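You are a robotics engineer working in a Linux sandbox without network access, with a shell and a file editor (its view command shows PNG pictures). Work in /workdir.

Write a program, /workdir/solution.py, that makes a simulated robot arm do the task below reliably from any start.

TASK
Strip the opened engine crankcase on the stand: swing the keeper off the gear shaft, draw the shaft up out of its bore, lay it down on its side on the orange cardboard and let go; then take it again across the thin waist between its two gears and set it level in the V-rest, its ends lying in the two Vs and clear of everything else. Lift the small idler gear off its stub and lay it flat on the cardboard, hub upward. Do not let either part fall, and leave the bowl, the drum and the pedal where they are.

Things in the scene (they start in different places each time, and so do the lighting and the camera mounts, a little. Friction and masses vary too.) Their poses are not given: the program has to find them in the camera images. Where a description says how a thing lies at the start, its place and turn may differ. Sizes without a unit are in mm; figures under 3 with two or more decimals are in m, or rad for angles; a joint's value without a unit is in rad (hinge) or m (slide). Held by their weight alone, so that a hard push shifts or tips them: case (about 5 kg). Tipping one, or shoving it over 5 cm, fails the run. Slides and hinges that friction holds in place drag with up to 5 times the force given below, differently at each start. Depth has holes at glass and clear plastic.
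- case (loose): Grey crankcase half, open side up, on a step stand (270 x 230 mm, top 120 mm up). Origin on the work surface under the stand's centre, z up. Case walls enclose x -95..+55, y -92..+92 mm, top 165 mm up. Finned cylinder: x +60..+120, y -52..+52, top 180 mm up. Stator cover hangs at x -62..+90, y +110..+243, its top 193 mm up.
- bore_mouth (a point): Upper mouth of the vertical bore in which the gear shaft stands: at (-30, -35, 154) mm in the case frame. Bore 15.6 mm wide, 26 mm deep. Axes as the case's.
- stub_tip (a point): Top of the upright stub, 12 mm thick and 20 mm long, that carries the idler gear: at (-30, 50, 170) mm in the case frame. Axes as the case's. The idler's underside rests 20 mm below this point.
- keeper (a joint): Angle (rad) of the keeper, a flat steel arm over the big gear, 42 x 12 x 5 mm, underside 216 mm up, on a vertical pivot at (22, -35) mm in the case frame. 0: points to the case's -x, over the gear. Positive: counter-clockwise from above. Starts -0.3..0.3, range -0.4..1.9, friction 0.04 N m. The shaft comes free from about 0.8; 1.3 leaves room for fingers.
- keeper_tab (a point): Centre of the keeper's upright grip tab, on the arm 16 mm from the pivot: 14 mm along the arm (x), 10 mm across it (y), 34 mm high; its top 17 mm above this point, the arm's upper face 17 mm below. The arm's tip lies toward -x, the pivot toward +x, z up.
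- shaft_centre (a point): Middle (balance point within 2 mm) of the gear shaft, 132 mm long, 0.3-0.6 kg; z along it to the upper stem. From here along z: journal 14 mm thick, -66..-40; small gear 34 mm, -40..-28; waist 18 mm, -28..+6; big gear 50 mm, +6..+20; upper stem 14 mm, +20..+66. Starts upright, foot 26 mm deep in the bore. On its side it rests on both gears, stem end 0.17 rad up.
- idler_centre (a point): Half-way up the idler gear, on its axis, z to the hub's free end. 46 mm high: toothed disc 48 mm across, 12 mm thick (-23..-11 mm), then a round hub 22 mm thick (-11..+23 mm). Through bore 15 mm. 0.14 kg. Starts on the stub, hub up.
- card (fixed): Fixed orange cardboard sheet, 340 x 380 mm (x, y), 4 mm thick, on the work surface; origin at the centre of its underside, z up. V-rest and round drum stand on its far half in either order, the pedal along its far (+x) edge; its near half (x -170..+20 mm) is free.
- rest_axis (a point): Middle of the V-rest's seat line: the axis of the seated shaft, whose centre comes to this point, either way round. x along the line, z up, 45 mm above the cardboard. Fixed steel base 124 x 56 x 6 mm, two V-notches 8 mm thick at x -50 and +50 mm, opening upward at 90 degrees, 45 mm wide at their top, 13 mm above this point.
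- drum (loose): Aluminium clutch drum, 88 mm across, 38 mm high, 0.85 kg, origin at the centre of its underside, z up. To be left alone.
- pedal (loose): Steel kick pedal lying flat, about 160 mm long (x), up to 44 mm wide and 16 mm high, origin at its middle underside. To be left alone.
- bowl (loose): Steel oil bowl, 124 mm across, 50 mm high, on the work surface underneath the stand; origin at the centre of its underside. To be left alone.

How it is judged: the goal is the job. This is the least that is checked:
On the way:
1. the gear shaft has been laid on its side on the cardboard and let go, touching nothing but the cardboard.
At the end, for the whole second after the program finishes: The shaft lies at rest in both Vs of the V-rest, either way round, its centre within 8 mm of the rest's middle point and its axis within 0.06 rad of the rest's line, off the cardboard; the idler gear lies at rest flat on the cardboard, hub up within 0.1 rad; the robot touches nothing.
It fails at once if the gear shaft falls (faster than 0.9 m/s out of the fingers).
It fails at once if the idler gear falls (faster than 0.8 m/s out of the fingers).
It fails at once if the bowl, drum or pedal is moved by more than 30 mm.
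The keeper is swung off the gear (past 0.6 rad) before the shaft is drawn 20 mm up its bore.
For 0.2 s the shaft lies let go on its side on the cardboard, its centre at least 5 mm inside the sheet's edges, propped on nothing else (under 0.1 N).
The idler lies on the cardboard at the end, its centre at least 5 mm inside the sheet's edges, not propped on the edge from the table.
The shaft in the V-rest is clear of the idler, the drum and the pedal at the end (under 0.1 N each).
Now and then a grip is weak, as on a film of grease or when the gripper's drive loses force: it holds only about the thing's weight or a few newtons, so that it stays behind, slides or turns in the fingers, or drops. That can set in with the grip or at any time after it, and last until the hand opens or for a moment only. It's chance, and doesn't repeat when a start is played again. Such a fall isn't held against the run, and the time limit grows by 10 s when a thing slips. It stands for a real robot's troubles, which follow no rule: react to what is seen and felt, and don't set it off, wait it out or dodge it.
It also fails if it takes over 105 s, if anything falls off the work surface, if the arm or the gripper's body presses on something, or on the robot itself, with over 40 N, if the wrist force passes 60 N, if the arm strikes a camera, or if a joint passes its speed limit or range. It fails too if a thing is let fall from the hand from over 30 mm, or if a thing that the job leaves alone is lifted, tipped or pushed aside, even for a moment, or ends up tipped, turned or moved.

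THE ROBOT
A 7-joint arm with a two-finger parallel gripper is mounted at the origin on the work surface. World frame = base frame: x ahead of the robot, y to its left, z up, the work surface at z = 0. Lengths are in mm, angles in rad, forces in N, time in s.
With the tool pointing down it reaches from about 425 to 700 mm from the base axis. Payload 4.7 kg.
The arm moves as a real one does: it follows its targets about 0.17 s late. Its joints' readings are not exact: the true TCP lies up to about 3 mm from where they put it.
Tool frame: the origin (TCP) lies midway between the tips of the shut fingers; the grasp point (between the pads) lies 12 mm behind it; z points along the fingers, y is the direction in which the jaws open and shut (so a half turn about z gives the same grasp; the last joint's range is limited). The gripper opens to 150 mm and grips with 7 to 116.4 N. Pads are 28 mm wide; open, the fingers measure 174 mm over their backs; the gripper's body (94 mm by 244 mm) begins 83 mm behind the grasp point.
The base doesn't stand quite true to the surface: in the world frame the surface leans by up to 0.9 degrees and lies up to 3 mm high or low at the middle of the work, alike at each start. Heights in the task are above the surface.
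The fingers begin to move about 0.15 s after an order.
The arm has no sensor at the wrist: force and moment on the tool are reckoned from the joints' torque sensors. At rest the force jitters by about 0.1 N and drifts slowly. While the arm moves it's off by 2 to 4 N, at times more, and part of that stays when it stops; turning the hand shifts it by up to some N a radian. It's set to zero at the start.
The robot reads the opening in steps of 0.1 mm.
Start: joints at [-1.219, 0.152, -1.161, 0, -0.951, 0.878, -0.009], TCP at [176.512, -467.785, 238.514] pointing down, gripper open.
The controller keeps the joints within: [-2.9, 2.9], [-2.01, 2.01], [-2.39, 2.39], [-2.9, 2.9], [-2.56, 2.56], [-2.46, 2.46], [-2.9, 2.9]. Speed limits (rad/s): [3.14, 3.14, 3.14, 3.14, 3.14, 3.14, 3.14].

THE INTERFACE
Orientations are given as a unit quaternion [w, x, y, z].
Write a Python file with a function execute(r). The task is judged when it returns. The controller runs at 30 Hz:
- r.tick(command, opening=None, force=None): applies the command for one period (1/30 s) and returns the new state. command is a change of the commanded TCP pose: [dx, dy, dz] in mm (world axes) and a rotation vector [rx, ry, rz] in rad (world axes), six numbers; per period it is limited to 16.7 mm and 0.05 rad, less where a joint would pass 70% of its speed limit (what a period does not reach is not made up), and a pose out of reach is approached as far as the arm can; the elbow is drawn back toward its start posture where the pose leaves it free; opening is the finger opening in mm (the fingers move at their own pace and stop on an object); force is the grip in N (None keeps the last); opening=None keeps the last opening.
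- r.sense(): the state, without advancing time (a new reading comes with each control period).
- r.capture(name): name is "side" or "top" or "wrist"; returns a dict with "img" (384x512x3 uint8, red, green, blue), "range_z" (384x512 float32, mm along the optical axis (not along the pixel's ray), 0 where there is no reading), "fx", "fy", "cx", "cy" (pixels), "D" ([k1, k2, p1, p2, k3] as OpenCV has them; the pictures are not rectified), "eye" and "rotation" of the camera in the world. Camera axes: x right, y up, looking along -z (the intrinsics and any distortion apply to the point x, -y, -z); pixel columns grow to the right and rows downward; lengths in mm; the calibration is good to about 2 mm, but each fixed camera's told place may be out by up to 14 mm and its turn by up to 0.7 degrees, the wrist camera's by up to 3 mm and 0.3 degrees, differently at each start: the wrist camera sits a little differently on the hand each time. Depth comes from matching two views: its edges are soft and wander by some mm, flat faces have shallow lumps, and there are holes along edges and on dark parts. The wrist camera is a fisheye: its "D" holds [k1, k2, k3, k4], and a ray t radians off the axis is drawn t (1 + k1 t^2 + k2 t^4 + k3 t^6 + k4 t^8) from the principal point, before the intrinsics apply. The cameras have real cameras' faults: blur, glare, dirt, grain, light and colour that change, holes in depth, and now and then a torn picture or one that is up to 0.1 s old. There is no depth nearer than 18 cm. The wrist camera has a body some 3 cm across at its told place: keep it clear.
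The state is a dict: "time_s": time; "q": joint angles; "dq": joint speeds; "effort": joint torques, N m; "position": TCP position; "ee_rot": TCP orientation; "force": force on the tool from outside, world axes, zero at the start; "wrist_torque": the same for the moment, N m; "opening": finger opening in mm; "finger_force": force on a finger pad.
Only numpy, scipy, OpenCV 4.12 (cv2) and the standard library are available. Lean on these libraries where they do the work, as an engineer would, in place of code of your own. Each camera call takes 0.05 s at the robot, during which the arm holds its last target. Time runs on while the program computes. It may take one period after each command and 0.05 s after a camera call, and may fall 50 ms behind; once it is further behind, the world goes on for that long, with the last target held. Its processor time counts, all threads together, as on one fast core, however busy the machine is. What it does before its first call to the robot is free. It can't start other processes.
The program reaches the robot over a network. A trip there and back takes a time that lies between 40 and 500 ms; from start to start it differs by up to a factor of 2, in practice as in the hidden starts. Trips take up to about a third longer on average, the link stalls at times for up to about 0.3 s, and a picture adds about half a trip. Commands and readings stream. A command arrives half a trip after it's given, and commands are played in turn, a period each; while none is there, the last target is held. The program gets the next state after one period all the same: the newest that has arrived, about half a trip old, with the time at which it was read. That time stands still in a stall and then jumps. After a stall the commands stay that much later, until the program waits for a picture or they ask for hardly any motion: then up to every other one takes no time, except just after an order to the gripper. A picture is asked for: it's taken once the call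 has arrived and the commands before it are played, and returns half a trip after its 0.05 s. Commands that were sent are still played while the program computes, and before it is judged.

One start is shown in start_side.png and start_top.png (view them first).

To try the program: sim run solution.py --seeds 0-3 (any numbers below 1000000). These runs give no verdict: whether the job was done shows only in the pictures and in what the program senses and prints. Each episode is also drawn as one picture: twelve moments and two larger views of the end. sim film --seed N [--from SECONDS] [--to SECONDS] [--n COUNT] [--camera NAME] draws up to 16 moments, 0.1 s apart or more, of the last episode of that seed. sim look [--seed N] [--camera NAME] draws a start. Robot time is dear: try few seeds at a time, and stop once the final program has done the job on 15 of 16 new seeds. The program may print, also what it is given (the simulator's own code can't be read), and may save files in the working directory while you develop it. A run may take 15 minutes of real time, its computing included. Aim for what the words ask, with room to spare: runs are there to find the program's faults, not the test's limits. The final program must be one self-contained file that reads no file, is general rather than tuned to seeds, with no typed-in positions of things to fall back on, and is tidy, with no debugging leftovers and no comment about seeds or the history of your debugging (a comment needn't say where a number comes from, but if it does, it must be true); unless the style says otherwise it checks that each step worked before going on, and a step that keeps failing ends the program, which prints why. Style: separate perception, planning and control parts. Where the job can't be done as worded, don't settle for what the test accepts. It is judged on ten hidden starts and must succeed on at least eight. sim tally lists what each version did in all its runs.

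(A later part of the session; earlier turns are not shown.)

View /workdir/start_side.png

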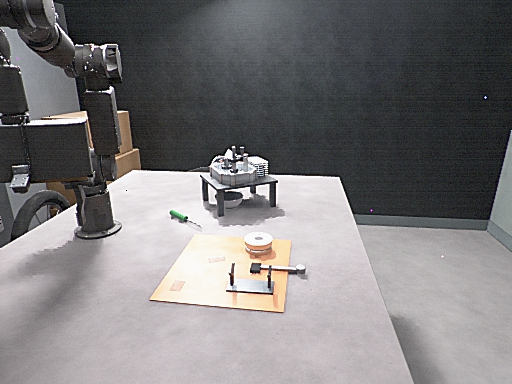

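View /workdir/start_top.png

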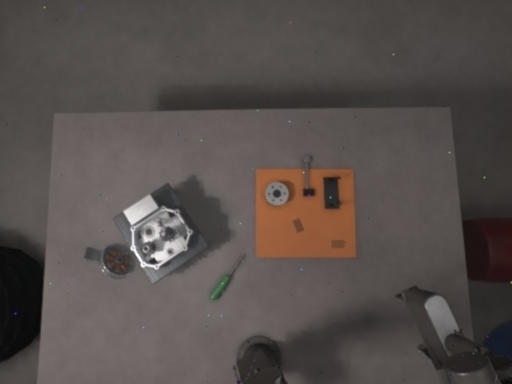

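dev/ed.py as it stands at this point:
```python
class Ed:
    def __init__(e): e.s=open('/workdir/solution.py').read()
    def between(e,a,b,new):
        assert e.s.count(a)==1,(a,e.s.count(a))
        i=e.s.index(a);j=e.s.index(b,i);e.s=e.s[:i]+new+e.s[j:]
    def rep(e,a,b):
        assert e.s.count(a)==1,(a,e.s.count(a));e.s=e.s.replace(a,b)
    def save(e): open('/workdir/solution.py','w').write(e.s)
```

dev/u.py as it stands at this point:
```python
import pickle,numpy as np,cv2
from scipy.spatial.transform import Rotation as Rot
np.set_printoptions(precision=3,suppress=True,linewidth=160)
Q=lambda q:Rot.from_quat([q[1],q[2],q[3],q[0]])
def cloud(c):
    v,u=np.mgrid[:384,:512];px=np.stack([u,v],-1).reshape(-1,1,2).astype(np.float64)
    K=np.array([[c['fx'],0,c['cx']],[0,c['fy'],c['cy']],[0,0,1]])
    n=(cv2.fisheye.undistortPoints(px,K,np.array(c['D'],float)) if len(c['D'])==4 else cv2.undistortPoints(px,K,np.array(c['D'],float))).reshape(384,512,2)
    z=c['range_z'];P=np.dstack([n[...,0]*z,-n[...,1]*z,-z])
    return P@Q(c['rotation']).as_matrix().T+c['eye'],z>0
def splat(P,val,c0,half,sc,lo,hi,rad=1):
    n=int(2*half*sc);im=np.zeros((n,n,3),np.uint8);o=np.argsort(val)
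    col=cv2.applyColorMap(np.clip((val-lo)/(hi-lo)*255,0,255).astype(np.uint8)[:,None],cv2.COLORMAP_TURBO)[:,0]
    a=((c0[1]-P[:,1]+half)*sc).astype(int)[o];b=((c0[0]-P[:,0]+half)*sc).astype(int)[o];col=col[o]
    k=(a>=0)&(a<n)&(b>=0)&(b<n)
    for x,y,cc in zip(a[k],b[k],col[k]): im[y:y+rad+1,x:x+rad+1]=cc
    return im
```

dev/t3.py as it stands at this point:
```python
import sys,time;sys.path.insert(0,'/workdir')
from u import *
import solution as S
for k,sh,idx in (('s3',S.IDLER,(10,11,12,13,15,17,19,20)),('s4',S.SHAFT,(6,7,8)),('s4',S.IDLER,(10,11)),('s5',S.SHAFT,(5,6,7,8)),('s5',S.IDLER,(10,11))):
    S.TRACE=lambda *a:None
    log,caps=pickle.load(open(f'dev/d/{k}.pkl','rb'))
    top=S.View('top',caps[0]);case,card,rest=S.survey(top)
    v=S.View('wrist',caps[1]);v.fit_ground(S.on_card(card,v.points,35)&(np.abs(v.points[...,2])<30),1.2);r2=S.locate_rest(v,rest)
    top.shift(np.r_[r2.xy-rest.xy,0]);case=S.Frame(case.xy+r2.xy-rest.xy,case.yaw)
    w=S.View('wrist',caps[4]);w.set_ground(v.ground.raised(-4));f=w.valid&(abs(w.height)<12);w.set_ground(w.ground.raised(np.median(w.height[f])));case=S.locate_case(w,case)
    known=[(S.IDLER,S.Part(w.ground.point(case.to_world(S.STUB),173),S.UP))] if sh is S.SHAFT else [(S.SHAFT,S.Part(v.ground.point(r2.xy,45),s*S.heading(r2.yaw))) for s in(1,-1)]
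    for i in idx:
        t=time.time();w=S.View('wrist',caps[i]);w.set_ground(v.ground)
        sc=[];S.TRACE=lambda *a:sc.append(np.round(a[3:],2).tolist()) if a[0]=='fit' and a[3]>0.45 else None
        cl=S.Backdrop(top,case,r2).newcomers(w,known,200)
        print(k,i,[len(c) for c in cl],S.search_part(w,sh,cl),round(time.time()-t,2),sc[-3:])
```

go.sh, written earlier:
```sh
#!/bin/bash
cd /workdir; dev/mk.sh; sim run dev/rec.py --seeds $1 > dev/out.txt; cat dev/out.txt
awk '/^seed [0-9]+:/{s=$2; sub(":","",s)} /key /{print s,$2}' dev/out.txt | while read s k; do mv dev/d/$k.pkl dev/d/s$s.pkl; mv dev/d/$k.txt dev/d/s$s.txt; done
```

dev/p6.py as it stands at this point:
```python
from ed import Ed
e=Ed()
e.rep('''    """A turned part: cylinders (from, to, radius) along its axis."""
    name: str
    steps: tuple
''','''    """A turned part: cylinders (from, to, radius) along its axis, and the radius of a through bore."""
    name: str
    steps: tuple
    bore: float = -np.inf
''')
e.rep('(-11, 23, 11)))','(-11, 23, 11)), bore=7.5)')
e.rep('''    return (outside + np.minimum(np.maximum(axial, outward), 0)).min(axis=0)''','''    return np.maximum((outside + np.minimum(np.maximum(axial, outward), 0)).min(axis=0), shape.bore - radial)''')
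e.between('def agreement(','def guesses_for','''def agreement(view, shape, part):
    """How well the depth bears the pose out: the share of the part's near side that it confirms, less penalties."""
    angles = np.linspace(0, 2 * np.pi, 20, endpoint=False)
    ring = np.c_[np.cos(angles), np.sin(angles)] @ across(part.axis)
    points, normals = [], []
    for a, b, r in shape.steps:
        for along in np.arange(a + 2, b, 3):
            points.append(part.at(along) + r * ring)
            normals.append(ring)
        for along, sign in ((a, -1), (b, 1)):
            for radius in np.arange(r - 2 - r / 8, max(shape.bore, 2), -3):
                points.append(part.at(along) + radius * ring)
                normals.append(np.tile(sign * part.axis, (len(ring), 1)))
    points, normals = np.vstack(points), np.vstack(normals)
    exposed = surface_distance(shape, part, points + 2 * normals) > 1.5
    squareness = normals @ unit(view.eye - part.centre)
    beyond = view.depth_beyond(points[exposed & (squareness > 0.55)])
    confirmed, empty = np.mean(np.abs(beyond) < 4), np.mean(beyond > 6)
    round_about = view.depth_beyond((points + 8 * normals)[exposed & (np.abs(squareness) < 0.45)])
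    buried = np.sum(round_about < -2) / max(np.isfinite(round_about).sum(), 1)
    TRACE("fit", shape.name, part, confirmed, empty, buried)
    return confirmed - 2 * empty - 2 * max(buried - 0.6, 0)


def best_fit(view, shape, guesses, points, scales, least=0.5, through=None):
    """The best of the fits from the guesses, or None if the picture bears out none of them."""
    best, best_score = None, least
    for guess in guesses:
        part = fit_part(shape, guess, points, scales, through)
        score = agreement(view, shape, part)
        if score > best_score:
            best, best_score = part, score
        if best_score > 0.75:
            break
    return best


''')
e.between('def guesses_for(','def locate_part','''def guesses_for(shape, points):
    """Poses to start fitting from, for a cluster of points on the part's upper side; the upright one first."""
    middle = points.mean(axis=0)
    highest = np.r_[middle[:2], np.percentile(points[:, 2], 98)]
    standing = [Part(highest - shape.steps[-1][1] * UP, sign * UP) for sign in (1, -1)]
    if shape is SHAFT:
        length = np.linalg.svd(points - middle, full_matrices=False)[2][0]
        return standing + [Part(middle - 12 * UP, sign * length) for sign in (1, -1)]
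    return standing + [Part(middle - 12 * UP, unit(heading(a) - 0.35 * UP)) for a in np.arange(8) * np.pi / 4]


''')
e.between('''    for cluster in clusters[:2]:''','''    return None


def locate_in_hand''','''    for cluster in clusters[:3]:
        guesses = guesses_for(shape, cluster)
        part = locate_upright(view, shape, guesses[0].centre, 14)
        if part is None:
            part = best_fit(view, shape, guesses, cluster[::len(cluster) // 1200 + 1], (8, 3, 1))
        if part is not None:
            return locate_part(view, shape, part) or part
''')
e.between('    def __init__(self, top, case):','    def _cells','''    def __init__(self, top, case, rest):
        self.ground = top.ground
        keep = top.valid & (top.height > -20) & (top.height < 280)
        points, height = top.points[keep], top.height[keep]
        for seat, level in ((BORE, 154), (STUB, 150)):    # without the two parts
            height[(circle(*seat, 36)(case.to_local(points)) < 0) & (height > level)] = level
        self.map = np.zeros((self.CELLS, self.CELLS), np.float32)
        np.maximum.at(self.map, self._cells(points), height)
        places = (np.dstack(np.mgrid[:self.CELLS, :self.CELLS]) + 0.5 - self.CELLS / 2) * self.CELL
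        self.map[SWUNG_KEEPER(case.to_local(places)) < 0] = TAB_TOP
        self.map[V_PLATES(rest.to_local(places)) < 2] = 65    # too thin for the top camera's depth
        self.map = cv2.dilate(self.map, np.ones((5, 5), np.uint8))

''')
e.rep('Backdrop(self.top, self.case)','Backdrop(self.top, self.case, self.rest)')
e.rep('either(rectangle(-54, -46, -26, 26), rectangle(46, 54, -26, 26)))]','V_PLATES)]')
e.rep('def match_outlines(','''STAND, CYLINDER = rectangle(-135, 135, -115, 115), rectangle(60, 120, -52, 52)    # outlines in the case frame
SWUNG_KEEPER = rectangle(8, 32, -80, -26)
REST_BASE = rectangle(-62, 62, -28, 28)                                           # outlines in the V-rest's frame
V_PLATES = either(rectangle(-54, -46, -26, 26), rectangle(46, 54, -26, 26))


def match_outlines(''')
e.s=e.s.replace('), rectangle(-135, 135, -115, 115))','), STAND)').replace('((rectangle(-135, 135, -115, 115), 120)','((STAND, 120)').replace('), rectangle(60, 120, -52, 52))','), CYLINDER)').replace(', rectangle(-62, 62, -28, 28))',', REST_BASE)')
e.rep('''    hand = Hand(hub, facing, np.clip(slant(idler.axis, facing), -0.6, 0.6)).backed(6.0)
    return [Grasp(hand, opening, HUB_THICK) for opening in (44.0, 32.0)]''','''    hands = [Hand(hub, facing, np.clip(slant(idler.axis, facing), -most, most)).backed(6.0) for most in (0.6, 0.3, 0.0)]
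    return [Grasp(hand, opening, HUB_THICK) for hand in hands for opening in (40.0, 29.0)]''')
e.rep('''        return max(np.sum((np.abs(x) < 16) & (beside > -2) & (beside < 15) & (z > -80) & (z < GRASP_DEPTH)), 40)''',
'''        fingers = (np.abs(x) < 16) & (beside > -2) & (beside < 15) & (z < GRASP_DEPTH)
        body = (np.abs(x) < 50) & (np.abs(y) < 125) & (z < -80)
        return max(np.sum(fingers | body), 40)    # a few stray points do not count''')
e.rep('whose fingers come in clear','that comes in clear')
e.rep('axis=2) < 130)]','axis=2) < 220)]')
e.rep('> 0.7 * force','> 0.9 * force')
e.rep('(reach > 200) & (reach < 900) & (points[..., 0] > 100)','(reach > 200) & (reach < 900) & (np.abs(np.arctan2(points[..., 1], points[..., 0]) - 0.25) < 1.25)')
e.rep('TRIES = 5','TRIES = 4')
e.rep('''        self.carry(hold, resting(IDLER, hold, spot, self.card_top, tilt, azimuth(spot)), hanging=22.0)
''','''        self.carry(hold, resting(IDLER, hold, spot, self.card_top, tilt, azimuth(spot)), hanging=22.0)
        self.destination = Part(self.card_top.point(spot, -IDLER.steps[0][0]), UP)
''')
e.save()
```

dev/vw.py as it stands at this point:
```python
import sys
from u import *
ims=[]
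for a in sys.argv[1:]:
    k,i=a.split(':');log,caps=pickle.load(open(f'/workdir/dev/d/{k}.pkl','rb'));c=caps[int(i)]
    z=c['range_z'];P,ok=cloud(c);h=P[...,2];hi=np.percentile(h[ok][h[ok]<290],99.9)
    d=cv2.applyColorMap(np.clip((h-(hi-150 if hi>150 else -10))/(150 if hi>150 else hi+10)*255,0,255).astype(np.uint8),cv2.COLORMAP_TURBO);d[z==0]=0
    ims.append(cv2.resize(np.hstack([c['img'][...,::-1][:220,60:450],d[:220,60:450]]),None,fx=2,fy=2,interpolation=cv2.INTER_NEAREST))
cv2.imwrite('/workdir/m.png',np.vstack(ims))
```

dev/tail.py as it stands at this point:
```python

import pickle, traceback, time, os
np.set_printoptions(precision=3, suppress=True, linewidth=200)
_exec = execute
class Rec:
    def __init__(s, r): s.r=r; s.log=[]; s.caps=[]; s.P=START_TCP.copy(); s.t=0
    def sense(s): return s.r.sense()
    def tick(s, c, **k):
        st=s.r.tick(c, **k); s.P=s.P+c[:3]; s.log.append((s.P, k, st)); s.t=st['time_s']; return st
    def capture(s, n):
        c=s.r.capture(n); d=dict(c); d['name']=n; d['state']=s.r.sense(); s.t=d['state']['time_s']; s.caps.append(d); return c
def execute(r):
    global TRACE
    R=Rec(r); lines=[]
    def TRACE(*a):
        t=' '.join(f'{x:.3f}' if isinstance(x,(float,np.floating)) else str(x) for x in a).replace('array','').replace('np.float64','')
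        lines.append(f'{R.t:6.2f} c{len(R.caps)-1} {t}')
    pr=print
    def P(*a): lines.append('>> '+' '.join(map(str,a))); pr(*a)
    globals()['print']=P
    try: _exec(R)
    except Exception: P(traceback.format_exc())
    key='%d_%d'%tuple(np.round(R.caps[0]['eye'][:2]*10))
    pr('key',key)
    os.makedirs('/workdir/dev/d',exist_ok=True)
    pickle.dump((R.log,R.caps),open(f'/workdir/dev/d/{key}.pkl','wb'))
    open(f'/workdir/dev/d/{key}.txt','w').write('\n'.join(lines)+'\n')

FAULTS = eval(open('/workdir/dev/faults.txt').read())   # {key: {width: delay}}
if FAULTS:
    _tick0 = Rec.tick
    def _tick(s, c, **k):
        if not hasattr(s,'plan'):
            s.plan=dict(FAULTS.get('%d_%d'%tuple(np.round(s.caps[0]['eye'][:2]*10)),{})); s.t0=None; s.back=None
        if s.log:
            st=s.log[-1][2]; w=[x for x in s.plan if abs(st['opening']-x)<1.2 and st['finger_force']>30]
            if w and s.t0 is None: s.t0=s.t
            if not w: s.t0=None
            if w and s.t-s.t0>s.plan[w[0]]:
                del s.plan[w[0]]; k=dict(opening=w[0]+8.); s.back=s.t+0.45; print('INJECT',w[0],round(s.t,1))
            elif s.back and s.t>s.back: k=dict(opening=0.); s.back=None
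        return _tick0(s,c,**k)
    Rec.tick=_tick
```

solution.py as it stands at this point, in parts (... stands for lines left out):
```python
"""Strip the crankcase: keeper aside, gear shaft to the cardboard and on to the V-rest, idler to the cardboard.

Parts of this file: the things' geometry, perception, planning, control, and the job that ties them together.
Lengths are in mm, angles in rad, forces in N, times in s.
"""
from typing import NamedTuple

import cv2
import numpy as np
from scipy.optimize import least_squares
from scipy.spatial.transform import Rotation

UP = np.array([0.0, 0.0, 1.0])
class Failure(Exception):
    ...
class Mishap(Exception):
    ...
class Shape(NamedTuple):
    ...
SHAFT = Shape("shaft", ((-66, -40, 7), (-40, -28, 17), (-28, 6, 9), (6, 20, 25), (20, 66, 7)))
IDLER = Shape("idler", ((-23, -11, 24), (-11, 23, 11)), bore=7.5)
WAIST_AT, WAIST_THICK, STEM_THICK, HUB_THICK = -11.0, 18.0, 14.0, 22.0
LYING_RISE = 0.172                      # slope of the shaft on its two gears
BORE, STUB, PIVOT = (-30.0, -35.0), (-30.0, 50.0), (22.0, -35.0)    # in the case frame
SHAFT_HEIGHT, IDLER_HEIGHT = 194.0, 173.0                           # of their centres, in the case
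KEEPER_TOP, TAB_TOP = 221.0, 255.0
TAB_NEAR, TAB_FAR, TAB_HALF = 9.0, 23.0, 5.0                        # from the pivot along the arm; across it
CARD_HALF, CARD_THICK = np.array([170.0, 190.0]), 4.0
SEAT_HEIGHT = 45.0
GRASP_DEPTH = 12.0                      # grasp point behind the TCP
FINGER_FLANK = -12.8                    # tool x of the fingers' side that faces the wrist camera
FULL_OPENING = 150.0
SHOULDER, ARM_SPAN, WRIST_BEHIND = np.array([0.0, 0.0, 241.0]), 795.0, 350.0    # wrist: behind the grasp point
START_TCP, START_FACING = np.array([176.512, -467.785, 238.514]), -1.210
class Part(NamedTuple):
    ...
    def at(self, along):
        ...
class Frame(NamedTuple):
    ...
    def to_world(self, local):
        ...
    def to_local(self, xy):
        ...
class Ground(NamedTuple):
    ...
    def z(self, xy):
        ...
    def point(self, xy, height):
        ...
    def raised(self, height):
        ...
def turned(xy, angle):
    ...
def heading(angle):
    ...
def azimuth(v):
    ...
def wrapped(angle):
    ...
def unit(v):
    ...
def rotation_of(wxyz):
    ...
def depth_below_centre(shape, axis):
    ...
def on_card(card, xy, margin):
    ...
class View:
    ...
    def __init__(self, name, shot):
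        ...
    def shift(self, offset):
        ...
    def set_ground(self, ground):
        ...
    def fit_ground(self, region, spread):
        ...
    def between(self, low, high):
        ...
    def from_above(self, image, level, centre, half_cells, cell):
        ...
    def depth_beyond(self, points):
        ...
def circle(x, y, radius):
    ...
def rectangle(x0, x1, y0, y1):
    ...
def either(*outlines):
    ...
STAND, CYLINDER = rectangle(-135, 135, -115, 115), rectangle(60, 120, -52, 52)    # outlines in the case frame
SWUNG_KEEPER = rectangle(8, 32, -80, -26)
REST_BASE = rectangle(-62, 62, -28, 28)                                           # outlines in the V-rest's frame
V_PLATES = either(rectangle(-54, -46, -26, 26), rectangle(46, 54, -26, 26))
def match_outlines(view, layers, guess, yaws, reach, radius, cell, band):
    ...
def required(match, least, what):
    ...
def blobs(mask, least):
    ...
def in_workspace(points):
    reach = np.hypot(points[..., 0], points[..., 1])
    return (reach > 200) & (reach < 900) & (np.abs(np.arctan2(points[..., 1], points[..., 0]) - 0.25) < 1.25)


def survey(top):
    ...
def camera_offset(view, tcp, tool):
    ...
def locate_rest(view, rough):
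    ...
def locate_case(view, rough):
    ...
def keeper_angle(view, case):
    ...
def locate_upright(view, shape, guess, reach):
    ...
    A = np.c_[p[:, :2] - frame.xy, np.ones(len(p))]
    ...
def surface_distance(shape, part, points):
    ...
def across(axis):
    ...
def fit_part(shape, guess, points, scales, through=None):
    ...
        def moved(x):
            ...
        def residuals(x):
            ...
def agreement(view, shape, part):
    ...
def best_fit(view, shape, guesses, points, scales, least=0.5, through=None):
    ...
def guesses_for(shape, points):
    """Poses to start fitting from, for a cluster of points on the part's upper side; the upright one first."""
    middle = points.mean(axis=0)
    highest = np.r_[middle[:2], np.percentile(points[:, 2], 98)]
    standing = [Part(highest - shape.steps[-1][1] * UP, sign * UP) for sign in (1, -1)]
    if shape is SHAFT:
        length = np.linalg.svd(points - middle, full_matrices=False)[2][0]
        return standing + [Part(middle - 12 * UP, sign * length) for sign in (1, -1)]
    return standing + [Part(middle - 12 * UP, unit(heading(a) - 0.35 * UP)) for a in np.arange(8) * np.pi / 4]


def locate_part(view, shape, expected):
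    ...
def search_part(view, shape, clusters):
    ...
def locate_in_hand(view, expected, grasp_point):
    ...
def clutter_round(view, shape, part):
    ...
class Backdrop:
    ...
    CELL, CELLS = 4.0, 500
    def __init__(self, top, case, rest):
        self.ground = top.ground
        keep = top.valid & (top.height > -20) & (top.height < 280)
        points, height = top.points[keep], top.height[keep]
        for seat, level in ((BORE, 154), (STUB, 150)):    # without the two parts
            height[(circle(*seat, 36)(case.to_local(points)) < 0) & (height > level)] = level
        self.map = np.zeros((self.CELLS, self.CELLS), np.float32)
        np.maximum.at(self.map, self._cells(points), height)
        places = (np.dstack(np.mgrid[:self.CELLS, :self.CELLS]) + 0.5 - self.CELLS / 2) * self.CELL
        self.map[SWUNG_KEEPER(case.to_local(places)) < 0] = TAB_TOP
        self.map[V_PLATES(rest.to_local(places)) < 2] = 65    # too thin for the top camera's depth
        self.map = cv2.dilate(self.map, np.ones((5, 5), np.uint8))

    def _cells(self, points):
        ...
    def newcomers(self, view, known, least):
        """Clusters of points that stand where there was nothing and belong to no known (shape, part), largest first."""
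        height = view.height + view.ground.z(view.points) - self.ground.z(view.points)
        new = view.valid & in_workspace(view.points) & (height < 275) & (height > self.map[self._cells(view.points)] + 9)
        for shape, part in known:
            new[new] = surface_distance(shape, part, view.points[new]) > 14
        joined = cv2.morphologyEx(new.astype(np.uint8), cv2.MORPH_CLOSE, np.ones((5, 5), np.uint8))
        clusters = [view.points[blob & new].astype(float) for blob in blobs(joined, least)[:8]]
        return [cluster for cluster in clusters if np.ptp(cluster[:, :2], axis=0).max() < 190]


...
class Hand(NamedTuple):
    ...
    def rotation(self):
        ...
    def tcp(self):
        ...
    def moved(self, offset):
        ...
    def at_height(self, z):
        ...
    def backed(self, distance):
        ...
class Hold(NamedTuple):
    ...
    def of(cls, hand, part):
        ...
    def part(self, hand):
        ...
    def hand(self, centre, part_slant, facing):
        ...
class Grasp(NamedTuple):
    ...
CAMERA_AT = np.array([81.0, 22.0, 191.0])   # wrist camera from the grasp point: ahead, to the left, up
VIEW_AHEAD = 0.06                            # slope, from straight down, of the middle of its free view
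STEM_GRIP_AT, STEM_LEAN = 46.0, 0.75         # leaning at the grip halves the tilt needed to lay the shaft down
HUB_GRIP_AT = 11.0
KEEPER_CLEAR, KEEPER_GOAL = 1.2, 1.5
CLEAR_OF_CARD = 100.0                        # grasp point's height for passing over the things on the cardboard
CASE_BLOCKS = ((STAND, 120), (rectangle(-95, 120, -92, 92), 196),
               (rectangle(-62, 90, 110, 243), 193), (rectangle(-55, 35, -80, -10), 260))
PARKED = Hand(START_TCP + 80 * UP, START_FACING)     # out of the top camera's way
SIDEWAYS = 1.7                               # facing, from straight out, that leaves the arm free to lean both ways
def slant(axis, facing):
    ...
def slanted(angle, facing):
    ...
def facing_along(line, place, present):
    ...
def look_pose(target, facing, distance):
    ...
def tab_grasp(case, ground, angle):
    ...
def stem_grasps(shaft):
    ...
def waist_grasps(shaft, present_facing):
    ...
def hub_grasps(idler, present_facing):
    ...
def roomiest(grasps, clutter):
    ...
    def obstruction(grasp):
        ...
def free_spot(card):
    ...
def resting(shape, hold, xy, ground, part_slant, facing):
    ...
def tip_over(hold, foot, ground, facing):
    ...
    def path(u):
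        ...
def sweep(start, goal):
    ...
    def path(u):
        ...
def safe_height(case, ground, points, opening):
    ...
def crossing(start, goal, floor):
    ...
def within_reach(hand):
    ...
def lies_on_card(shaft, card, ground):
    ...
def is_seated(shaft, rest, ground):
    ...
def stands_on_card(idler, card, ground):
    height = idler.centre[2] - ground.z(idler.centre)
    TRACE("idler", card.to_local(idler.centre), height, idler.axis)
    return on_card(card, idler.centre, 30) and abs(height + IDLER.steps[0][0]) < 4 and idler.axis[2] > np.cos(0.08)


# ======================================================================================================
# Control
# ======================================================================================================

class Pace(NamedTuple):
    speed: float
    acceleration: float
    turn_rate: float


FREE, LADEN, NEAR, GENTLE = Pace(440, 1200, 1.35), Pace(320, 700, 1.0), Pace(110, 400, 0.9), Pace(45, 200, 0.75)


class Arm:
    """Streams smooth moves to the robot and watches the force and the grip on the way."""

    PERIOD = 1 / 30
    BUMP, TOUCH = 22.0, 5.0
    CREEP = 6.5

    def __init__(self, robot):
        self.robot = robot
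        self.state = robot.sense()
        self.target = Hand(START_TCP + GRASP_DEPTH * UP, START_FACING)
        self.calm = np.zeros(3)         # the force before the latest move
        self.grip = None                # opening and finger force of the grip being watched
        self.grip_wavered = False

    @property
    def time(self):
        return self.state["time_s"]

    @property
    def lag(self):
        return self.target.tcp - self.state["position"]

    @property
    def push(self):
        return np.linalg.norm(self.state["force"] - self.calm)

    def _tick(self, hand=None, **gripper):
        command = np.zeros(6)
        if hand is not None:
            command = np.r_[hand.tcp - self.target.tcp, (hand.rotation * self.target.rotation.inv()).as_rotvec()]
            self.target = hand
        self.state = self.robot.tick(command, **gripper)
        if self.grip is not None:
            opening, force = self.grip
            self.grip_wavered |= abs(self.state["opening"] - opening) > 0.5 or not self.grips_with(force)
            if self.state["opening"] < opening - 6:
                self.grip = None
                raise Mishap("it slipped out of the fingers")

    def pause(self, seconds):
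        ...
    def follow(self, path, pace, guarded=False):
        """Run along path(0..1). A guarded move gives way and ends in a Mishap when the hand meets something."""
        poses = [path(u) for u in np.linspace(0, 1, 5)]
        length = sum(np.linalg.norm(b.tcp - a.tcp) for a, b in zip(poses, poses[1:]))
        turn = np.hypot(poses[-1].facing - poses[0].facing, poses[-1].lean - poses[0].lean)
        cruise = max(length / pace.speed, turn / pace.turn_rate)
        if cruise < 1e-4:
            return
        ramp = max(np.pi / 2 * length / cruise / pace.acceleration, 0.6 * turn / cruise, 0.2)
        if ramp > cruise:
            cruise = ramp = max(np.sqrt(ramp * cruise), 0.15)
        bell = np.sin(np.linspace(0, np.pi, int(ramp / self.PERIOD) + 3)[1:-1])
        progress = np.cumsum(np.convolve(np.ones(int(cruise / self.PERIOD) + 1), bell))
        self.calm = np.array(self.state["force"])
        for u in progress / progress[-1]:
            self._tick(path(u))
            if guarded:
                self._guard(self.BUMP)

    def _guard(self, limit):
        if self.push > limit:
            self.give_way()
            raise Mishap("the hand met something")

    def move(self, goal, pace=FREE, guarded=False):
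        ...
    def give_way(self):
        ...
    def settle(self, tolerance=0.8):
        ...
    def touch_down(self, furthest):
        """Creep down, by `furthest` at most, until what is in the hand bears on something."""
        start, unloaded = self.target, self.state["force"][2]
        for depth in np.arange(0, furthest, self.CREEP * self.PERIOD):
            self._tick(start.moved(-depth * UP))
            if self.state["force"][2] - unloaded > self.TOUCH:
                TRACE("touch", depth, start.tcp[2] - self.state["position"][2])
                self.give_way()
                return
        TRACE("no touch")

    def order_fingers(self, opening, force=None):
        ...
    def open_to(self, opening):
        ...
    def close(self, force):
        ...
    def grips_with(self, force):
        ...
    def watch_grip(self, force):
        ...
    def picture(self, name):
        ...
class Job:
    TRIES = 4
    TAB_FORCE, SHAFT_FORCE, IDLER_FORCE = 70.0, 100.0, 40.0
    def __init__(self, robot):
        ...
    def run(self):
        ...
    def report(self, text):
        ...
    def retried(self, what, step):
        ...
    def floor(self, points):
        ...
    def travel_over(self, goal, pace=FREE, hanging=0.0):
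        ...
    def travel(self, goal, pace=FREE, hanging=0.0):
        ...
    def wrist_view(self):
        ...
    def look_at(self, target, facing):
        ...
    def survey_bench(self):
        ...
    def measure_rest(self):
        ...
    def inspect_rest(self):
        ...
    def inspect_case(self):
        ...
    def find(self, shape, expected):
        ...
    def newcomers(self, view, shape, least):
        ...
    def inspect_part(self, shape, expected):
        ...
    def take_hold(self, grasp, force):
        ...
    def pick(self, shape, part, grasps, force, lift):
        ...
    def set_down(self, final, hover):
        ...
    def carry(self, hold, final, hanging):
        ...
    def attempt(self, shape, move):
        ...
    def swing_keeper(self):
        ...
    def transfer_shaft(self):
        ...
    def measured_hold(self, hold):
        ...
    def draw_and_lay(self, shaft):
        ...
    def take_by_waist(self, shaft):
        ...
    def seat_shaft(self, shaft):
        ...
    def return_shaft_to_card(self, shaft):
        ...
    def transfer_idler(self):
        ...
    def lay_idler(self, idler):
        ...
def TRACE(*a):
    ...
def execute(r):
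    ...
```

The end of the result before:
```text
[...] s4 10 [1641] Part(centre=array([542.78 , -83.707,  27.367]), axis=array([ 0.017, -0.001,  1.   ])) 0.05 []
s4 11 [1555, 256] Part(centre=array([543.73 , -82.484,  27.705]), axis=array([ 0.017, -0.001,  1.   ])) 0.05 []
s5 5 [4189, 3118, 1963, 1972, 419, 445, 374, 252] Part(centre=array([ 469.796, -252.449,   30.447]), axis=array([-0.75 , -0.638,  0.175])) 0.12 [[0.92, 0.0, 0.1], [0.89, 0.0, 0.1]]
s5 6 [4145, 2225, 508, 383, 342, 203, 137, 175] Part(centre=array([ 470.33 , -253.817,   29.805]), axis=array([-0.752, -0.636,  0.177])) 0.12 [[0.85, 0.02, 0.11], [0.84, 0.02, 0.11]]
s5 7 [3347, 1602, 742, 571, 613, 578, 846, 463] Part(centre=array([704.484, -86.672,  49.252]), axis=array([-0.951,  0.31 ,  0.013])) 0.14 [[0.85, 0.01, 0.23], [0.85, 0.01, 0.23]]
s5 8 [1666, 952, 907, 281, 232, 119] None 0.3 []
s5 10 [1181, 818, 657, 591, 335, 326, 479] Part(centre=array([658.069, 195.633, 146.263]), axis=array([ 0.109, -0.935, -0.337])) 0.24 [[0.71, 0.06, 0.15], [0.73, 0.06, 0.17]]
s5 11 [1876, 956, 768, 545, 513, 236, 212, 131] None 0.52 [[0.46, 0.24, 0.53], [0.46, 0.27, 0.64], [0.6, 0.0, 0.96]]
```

```bash
cd /workdir && cat > dev/p7.py <<'E'
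from ed import Ed
e=Ed()
e.rep('(np.abs(np.arctan2(points[..., 1], points[..., 0]) - 0.25) < 1.25)','(points[..., 0] > 100)')
e.rep('''        for shape, part in known:''','''        new &= circle(*START_TCP[:2], 150)(view.points) > 0    # the parked hand smears the depth round it
        for shape, part in known:''')
e.save()
E
python3 dev/p7.py; cat > dev/t4.py <<'E'
import sys,time;sys.path.insert(0,'/workdir')
from u import *
import solution as S
log,caps=pickle.load(open(f'dev/d/s5.pkl','rb'))
top=S.View('top',caps[0]);case,card,rest=S.survey(top)
v=S.View('wrist',caps[1]);v.fit_ground(S.on_card(card,v.points,35)&(np.abs(v.points[...,2])<30),1.2);r2=S.locate_rest(v,rest)
top.shift(np.r_[r2.xy-rest.xy,0]);case=S.Frame(case.xy+r2.xy-rest.xy,case.yaw)
print(top.ground,v.ground)
B=S.Backdrop(top,case,r2)
m=cv2.applyColorMap(np.clip(B.map*4,0,255).astype(np.uint8),cv2.COLORMAP_TURBO)
for i in (5,10):
    w=S.View('wrist',caps[i]);w.set_ground(v.ground)
    for c in B.newcomers(w,[],200): m[B._cells(c)]=255;print(i,len(c),np.median(c,0),np.ptp(c,axis=0))
d=cv2.applyColorMap(np.clip(top.height*4+40,0,255).astype(np.uint8),cv2.COLORMAP_TURBO);d[~top.valid]=0
cv2.imwrite('m.png',np.hstack([cv2.resize(m[270:480,130:380][::-1,::-1],(914,768),interpolation=0),cv2.resize(d,None,fx=2,fy=2)]))
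E
python3 dev/t4.py
```

View /workdir/m.png

```text
Ground(slope=array([-0.01,  0.  ]), offset=np.float64(-2.715116847343656)) Ground(slope=array([-0.015, -0.002]), offset=np.float64(15.297108539141563))
5 4189 [ 475.875 -249.16    38.236] [117.177 116.61   52.055]
5 3118 [ 361.767 -268.266    5.956] [103.773 140.266   5.044]
5 1969 [ 271.356 -156.559    7.221] [ 86.236 137.668   5.193]
5 727 [ 248.601 -302.582    7.699] [82.821 91.607  4.398]
5 772 [ 313.56  -354.734    6.645] [83.884 48.01   4.232]
5 419 [ 546.239 -197.913    7.256] [34.741 32.601  4.525]
5 445 [ 628.693 -185.472    5.839] [35.151 40.397  3.176]
5 374 [ 709.787 -187.326   15.995] [59.239 20.988  5.984]
10 1181 [657.88  208.049 160.677] [49.112 45.524 45.275]
10 818 [591.03  291.186 166.678] [91.595 45.113 51.388]
10 657 [766.073 -42.193   5.391] [73.784 53.522  4.345]
10 591 [619.246 250.026 152.062] [30.497 30.621 22.779]
10 335 [852.728 -20.815   0.638] [61.681 94.751  4.833]
10 325 [665.773  36.667  75.287] [125.863 101.865 128.276]
10 479 [597.912 177.337 156.267] [25.896 41.175  3.777]
```

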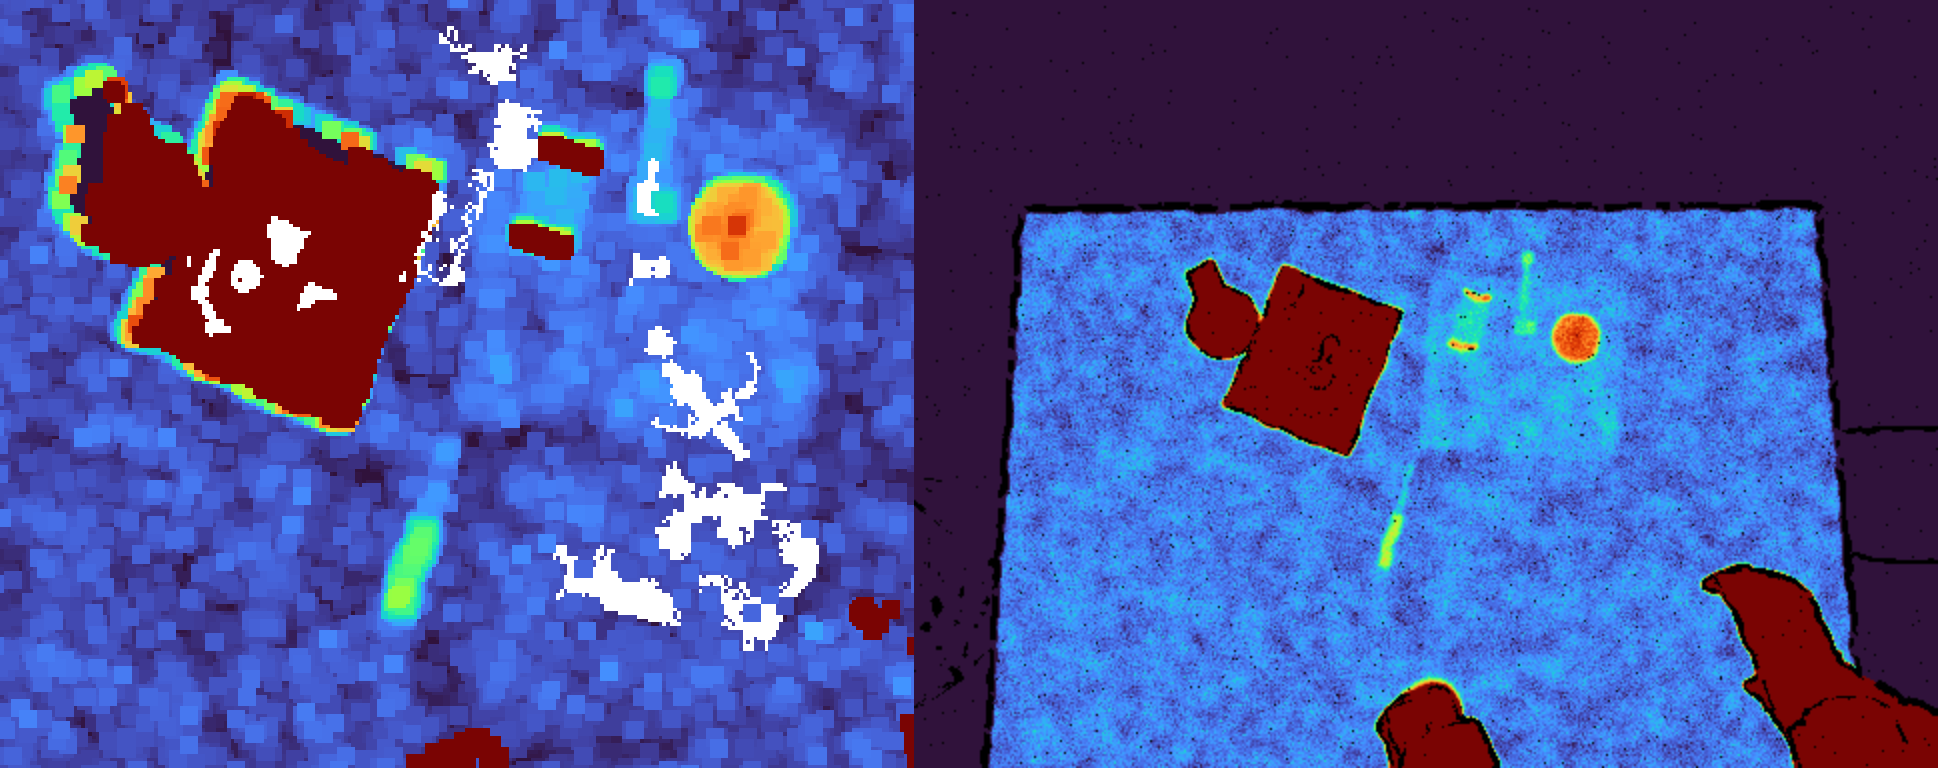

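```bash
cd /workdir && cat > dev/p8.py <<'E'
from ed import Ed
e=Ed()
e.rep('''        self.ground = top.ground
        keep''','''        keep''')
e.between('        height = view.height + view.ground.z','        new &= circle','''        new = view.valid & in_workspace(view.points) & (view.height < 275)
        new &= view.height > self.map[self._cells(view.points)] + 9
''')
e.rep('''        self.map[SWUNG_KEEPER''','''        self.map[circle(*STUB, 4)(case.to_local(places)) < 0] = 170
        self.map[SWUNG_KEEPER''')
e.save()
E
python3 dev/p8.py; python3 dev/t3.py | cut -c1-150 | tail -6; echo "{}" > dev/faults.txt; dev/go.sh 7-14 | grep -v -E 'drawn|key|printed'; grep -h -E 'seat|idler \[|touch|make up|obstruction \[[^4]|obstruction \[4[1-9]' dev/d/s{7,8,9,10,11,12,13,14}.txt | grep -v '>>' | cut -c1-100
```

```text
s5 5 [3503] Part(centre=array([ 469.796, -252.449,   30.447]), axis=array([-0.75 , -0.638,  0.175])) 0.1 [[0.91, 0.0, 0.1], [0.89, 0.0, 0.1]]
s5 6 [3713] Part(centre=array([ 470.389, -253.866,   29.803]), axis=array([-0.753, -0.634,  0.177])) 0.09 [[0.83, 0.02, 0.11], [0.84, 0.02, 0.11]]
s5 7 [3054, 190] Part(centre=array([704.587, -86.571,  49.248]), axis=array([-0.951,  0.309,  0.013])) 0.1 [[0.87, 0.0, 0.23], [0.85, 0.01, 0.22]]
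s5 8 [] None 0.02 []
s5 10 [892] None 0.21 []
s5 11 [] None 0.03 []
seed 7: ran (70.04 s, 0.72 s of it while the program computed)
  peaks (forces smoothed over 0.04 s; joint_speed as a share of its limit): {'wrist_N': 13.56, 'joint_speed': 0.45}
     15.9 s  the keeper is swung to 1.44 rad
     36.5 s  the shaft lies on the cardboard
     49.7 s  the shaft is seated in the V-rest
     68.6 s  the idler lies on the cardboard
    done
seed 8: ran (72.23 s, 0.68 s of it while the program computed)
  peaks (forces smoothed over 0.04 s; joint_speed as a share of its limit): {'wrist_N': 14.47, 'joint_speed': 0.4}
     15.3 s  the keeper is swung to 1.50 rad
     36.9 s  the shaft lies on the cardboard
     50.2 s  the shaft is seated in the V-rest
     70.8 s  the idler lies on the cardboard
    done
seed 9: ran (68.98 s, 0.66 s of it while the program computed)
  peaks (forces smoothed over 0.04 s; joint_speed as a share of its limit): {'wrist_N': 15.65, 'joint_speed': 0.37}
     14.3 s  the keeper is swung to 1.43 rad
     34.6 s  the shaft lies on the cardboard
     48.0 s  the shaft is seated in the V-rest
     67.6 s  the idler lies on the cardboard
    done
seed 10: ran (67.83 s, 0.66 s of it while the program computed)
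  peaks (forces smoothed over 0.04 s; joint_speed as a share of its limit): {'wrist_N': 13.91, 'joint_speed': 0.43}
     15.1 s  the keeper is swung to 1.49 rad
     35.5 s  the shaft lies on the cardboard
     48.2 s  the shaft is seated in the V-rest
     66.4 s  the idler lies on the cardboard
    done
seed 11: ran (69.74 s, 0.69 s of it while the program computed)
  peaks (forces smoothed over 0.04 s; joint_speed as a share of its limit): {'wrist_N': 19.01, 'joint_speed': 0.42}
     14.9 s  the keeper is swung to 1.49 rad
     34.7 s  the shaft lies on the cardboard
     47.5 s  the shaft is seated in the V-rest
     68.3 s  the idler lies on the cardboard
    done
seed 12: ran (66.04 s, 0.68 s of it while the program computed)
  peaks (forces smoothed over 0.04 s; joint_speed as a share of its limit): {'wrist_N': 14.35, 'joint_speed': 0.38}
     14.0 s  the keeper is swung to 1.41 rad
     33.2 s  the shaft lies on the cardboard
     46.0 s  the shaft is seated in the V-rest
     64.6 s  the idler lies on the cardboard
    done
seed 13: ran (68.78 s, 0.67 s of it while the program computed)
  peaks (forces smoothed over 0.04 s; joint_speed as a share of its limit): {'wrist_N': 15.52, 'joint_speed': 0.38}
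     15.6 s  the keeper is swung to 1.43 rad
     35.7 s  the shaft lies on the cardboard
     48.1 s  the shaft is seated in the V-rest
     67.4 s  the idler lies on the cardboard
    done
seed 14: ran (70.02 s, 0.68 s of it while the program computed)
  peaks (forces smoothed over 0.04 s; joint_speed as a share of its limit): {'wrist_N': 14.57, 'joint_speed': 0.37}
     14.4 s  the keeper is swung to 1.43 rad
     34.7 s  the shaft lies on the cardboard
     48.7 s  the shaft is seated in the V-rest
     68.5 s  the idler lies on the cardboard
    done
8 run
 32.70 c5 touch 8.017 4.013
 46.46 c6 touch 9.100 5.751
 49.69 c7 seat [-0.825  0.081] 44.574 0.006
 65.41 c8 touch 10.183 7.537
 68.60 c9 idler [-89.341   0.032] 21.306 [0.019 0.001 1.   ]
 32.97 c5 touch 8.667 4.586
 46.88 c6 touch 9.100 5.920
 50.22 c7 seat [-0.648  0.755] 44.402 0.003
 67.47 c8 touch 10.400 7.581
 70.77 c9 idler [-89.999  -0.15 ] 21.230 [0.017 0.003 1.   ]
 30.79 c5 touch 8.667 5.247
 44.69 c6 touch 8.883 6.103
 47.98 c7 seat [-0.336  0.725] 44.167 0.001
 64.31 c8 touch 9.750 6.987
 67.56 c9 idler [-74.789  -0.372] 21.777 [0.013 0.004 1.   ]
 31.76 c5 touch 7.367 3.277
 44.91 c6 touch 8.667 5.723
 48.23 c7 seat [-0.05   0.023] 44.523 0.011
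 63.24 c8 touch 9.750 7.160
 66.42 c9 idler [-89.858   0.511] 21.697 [ 0.015 -0.003  1.   ]
 30.88 c5 touch 7.583 3.381
 44.19 c6 touch 8.450 5.510
 47.53 c7 seat [-1.239  0.367] 44.680 0.006
 64.90 c8 touch 9.750 6.287
 68.30 c9 idler [-60.036  -0.401] 22.324 [0.016 0.003 1.   ]
 29.48 c5 touch 8.233 4.751
 42.79 c6 touch 8.667 5.777
 45.95 c7 seat [-0.422 -0.111] 44.478 0.007
 61.46 c8 touch 9.317 6.774
 64.62 c9 idler [-89.85    0.432] 21.610 [ 0.016 -0.002  1.   ]
 31.91 c5 touch 7.367 3.692
 44.96 c6 touch 8.233 5.590
 48.15 c7 seat [-0.791  0.32 ] 44.678 0.002
 64.09 c8 touch 8.450 6.064
 67.36 c9 idler [-60.047  -0.141] 22.518 [0.013 0.002 1.   ]
 30.87 c5 touch 7.583 3.834
 45.33 c6 touch 9.967 5.936
 48.69 c7 seat [-0.405 -0.106] 44.401 0.005
 65.33 c8 touch 9.317 6.643
 68.55 c9 idler [-90.06    0.443] 22.009 [ 0.013 -0.003  1.   ]
```

```bash
cd /workdir && cat > dev/kn.py <<'E'
import sys
from u import *
from scipy.ndimage import median_filter
for k in sys.argv[1:]:
    log,caps=pickle.load(open(f'/workdir/dev/d/{k}.pkl','rb'))
    t=np.array([s['time_s'] for _,_,s in log]);F=np.array([s['force'] for _,_,s in log]);P=np.array([s['position'] for _,_,s in log]);q=np.array([s['q'] for _,_,s in log])
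    d=np.linalg.norm(F-median_filter(F,(75,1)),axis=1);ev=[]
    for i in np.where(d>7)[0]:
        if not ev or t[i]-ev[-1][0]>1.2: ev.append([t[i],d[i],P[i,2],log[i][2]['opening']])
        ev[-1][1]=max(ev[-1][1],d[i])
    print(k,'trip %.2f'%(caps[2]['state']['time_s']-caps[1]['state']['time_s']),'qmargin %.2f'%(np.array([2.9,2.01,2.39,2.9,2.56,2.46,2.9])-np.abs(q).max(0)).min(),['t%.1f F%.0f z%.0f o%.0f'%tuple(e) for e in ev])
E
python3 dev/kn.py s{7,8,9,10,11,12,13,14}; sed -e "s/for k,sh,idx in .*/for k,sh,idx in (('s5',S.IDLER,(10,)),):/" -e "s/sc=\[\];S.TRACE=.*/sc=[];S.TRACE=print/" dev/t3.py > dev/t5.py; python3 dev/t5.py | cut -c1-180
```

```text
s7 trip 0.29 qmargin 0.59 ['t1.6 F22 z165 o150', 't7.8 F7 z284 o30', 't16.7 F16 z283 o40', 't32.9 F8 z29 o13', 't37.0 F9 z98 o60', 't54.4 F7 z283 o44', 't60.9 F13 z301 o21', 't65.5 F12 z30 o21']
s8 trip 0.35 qmargin 0.58 ['t2.1 F8 z134 o150', 't4.8 F11 z269 o30', 't9.6 F7 z237 o10', 't16.1 F11 z284 o40', 't33.2 F7 z30 o13', 't47.1 F8 z41 o17', 't51.7 F8 z281 o44', 't67.6 F12 z30 o21']
s9 trip 0.32 qmargin 0.53 ['t2.1 F9 z126 o150', 't4.8 F8 z280 o30', 't9.1 F10 z238 o10', 't15.0 F8 z284 o40', 't31.1 F7 z30 o13', 't35.5 F8 z100 o60', 't44.9 F9 z43 o17', 't50.4 F9 z281 o44', 't64.3 F14 z32 o21']
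s10 trip 0.27 qmargin 0.61 ['t4.4 F16 z271 o30', 't5.8 F8 z285 o30', 't9.4 F8 z233 o10', 't31.9 F8 z29 o13', 't36.4 F9 z96 o60', 't45.0 F11 z38 o17', 't63.4 F11 z28 o21']
s11 trip 0.30 qmargin 0.52 ['t4.7 F16 z270 o30', 't9.4 F10 z235 o10', 't11.8 F7 z235 o10', 't31.0 F10 z30 o13', 't35.1 F8 z97 o59', 't44.4 F9 z40 o17', 't46.7 F8 z98 o44', 't53.5 F7 z277 o44', 't65.0 F16 z29 o22']
s12 trip 0.36 qmargin 0.56 ['t1.9 F8 z125 o150', 't4.5 F12 z276 o30', 't29.6 F8 z30 o13', 't33.7 F17 z99 o59', 't43.0 F8 z43 o17', 't57.4 F9 z308 o21', 't61.5 F13 z33 o21']
s13 trip 0.24 qmargin 0.48 ['t5.7 F8 z283 o30', 't7.7 F8 z284 o30', 't10.2 F9 z236 o13', 't32.1 F8 z30 o13', 't35.1 F11 z101 o44', 't36.5 F10 z99 o60', 't45.1 F8 z42 o17', 't47.3 F8 z100 o44', 't64.2 F13 z32 o22']
s14 trip 0.29 qmargin 0.59 ['t13.2 F9 z286 o30', 't31.0 F8 z30 o13', 't34.1 F11 z102 o44', 't45.6 F9 z41 o17', 't48.3 F9 z103 o44', 't65.4 F13 z31 o22']
upright idler Frame(xy=array([655.895, 207.288]), yaw=np.float64(0.0)) 0.2596450001001358 98
fit idler Part(centre=array([655.22 , 202.617, 172.016]), axis=array([ 0.   , -0.374,  0.927])) 0.175 0.5 0.039285714285714285
fit idler Part(centre=array([655.281, 197.722, 150.465]), axis=array([ 0.064, -0.492, -0.868])) 0.2 0.6125 0.2191780821917808
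fit idler Part(centre=array([660.174, 206.049, 161.632]), axis=array([ 0.991,  0.057, -0.123])) 0.2761904761904762 0.5238095238095238 0.1078838174273859
fit idler Part(centre=array([663.584, 205.989, 161.138]), axis=array([ 0.807,  0.424, -0.411])) 0.28 0.52 0.0898876404494382
fit idler Part(centre=array([648.03 , 212.609, 163.369]), axis=array([-0.49 ,  0.865, -0.104])) 0.10476190476190476 0.7238095238095238 0.09375
fit idler Part(centre=array([648.86 , 208.037, 163.964]), axis=array([-0.85 ,  0.515,  0.112])) 0.21904761904761905 0.6 0.0546218487394958
fit idler Part(centre=array([653.789, 206.333, 161.884]), axis=array([-0.991,  0.001, -0.132])) 0.2857142857142857 0.5428571428571428 0.11403508771929824
fit idler Part(centre=array([649.646, 205.963, 161.307]), axis=array([-0.875,  0.113, -0.472])) 0.2777777777777778 0.5666666666666667 0.0
fit idler Part(centre=array([654.709, 202.18 , 160.497]), axis=array([ 0.094, -0.9  , -0.426])) 0.17333333333333334 0.72 0.19213973799126638
fit idler Part(centre=array([666.244, 200.901, 161.374]), axis=array([ 0.468, -0.857, -0.213])) 0.17777777777777778 0.7 0.17721518987341772
s5 10 [892] None 0.24 []
```

```bash
cd /workdir && cat > dev/p9.py <<'E'
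from ed import Ed
e=Ed()
e.rep('''    return standing + [Part(middle - 12 * UP, unit(heading(a) - 0.35 * UP)) for a in np.arange(8) * np.pi / 4]''',
'''    return standing + [Part(highest - 27 * UP + 11 * heading(a), unit(heading(a) - 0.35 * UP))
                       for a in np.arange(8) * np.pi / 4]''')
e.rep('from typing import NamedTuple','from collections import deque\nfrom typing import NamedTuple')
e.rep('''        self.calm = np.zeros(3)         # the force before the latest move
''','''        self.forces = deque([self.state["force"]], maxlen=5)
        self.calm = self.force          # the force before the latest move
''')
e.rep('''    @property
    def push(self):
        return np.linalg.norm(self.state["force"] - self.calm)
''','''    @property
    def force(self):
        """The force on the tool, without the brief spikes that jerks of the arm put into the reading."""
        return np.median(self.forces, axis=0)
''')
e.rep('''        self.state = self.robot.tick(command, **gripper)
''','''        self.state = self.robot.tick(command, **gripper)
        self.forces.append(self.state["force"])
''')
e.rep('self.calm = np.array(self.state["force"])','self.calm = self.force')
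e.rep('if self.push > limit:','if np.linalg.norm(self.force - self.calm) > limit:')
e.rep('BUMP, TOUCH = 22.0, 5.0','BUMP, TOUCH = 20.0, 5.0')
e.rep('self.target, self.state["force"][2]','self.target, self.force[2]')
e.save()
E
python3 dev/p9.py; python3 dev/t3.py | cut -c1-120 | grep -E '^s3 1[01]|^s5 1'; python3 - <<'E'
import pickle,numpy as np
f={}
for k,v in (('s7',{13:2.2}),('s8',{13:8.3,21:3.0}),('s9',{17:2.9}),('s10',{13:3.0,21:2.0})):
    c=pickle.load(open(f'/workdir/dev/d/{k}.pkl','rb'))[1][0];f['%d_%d'%tuple(np.round(c['eye'][:2]*10))]=v
open('/workdir/dev/faults.txt','w').write(str(f))
E
dev/go.sh 7-10 | grep -v -E 'key|printed'
```

```text
s3 10 [854] Part(centre=array([549.176, 103.604,  23.177]), axis=array([-0.769, -0.58 , -0.268])) 0.18 [[0.85, 0.0, 0.24
s3 11 [942] Part(centre=array([549.339, 102.268,  21.099]), axis=array([-0.789, -0.521, -0.326])) 0.22 [[0.73, 0.07, 0.0
s5 10 [892] Part(centre=array([657.993, 195.681, 146.263]), axis=array([ 0.108, -0.933, -0.342])) 0.21 [[0.72, 0.04, 0.1
s5 11 [] None 0.04 []
seed 7: ran (79.36 s, 0.69 s of it while the program computed)
  peaks (forces smoothed over 0.04 s; joint_speed as a share of its limit): {'wrist_N': 12.49, 'joint_speed': 0.45}
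     16.0 s  the keeper is swung to 1.41 rad
    INJECT 13 22.3
     23.2 s  shaft: it slipped out of the fingers
     45.8 s  the shaft lies on the cardboard
     59.0 s  the shaft is seated in the V-rest
     77.9 s  the idler lies on the cardboard
    done
seed 8: ran (83.82 s, 0.88 s of it while the program computed)
  peaks (forces smoothed over 0.04 s; joint_speed as a share of its limit): {'wrist_N': 18.6, 'joint_speed': 0.46}
     15.3 s  the keeper is swung to 1.50 rad
    INJECT 13 28.4
     29.3 s  shaft: it slipped out of the fingers
     31.4 s  the shaft lies on the cardboard
     45.1 s  the shaft is seated in the V-rest
    INJECT 21 56.0
     57.2 s  idler: it slipped out of the fingers
     57.9 s  searching for the idler
     82.3 s  the idler lies on the cardboard
    done
seed 9: ran (80.73 s, 0.95 s of it while the program computed)
  peaks (forces smoothed over 0.04 s; joint_speed as a share of its limit): {'wrist_N': 13.16, 'joint_speed': 0.37}
     14.3 s  the keeper is swung to 1.51 rad
     34.7 s  the shaft lies on the cardboard
    INJECT 17 41.0
     42.0 s  shaft: it slipped out of the fingers
     58.3 s  the shaft is seated in the V-rest
     79.3 s  the idler lies on the cardboard
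    done
seed 10: ran (70.74 s, 0.86 s of it while the program computed)
  peaks (forces smoothed over 0.04 s; joint_speed as a share of its limit): {'wrist_N': 15.11, 'joint_speed': 0.43}
     15.1 s  the keeper is swung to 1.50 rad
    INJECT 13 22.4
     23.3 s  shaft: it slipped out of the fingers
     23.9 s  searching for the shaft
     29.5 s  the shaft lies on the cardboard
     43.1 s  the shaft is seated in the V-rest
    INJECT 21 51.8
     52.7 s  idler: it slipped out of the fingers
     69.3 s  the idler lies on the cardboard
    done
seed 7 drawn, picture: /workdir/pics/film_50_7.png
seed 8 drawn, picture: /workdir/pics/film_50_8.png
seed 9 drawn, picture: /workdir/pics/film_50_9.png
seed 10 drawn, picture: /workdir/pics/film_50_10.png
4 run
```

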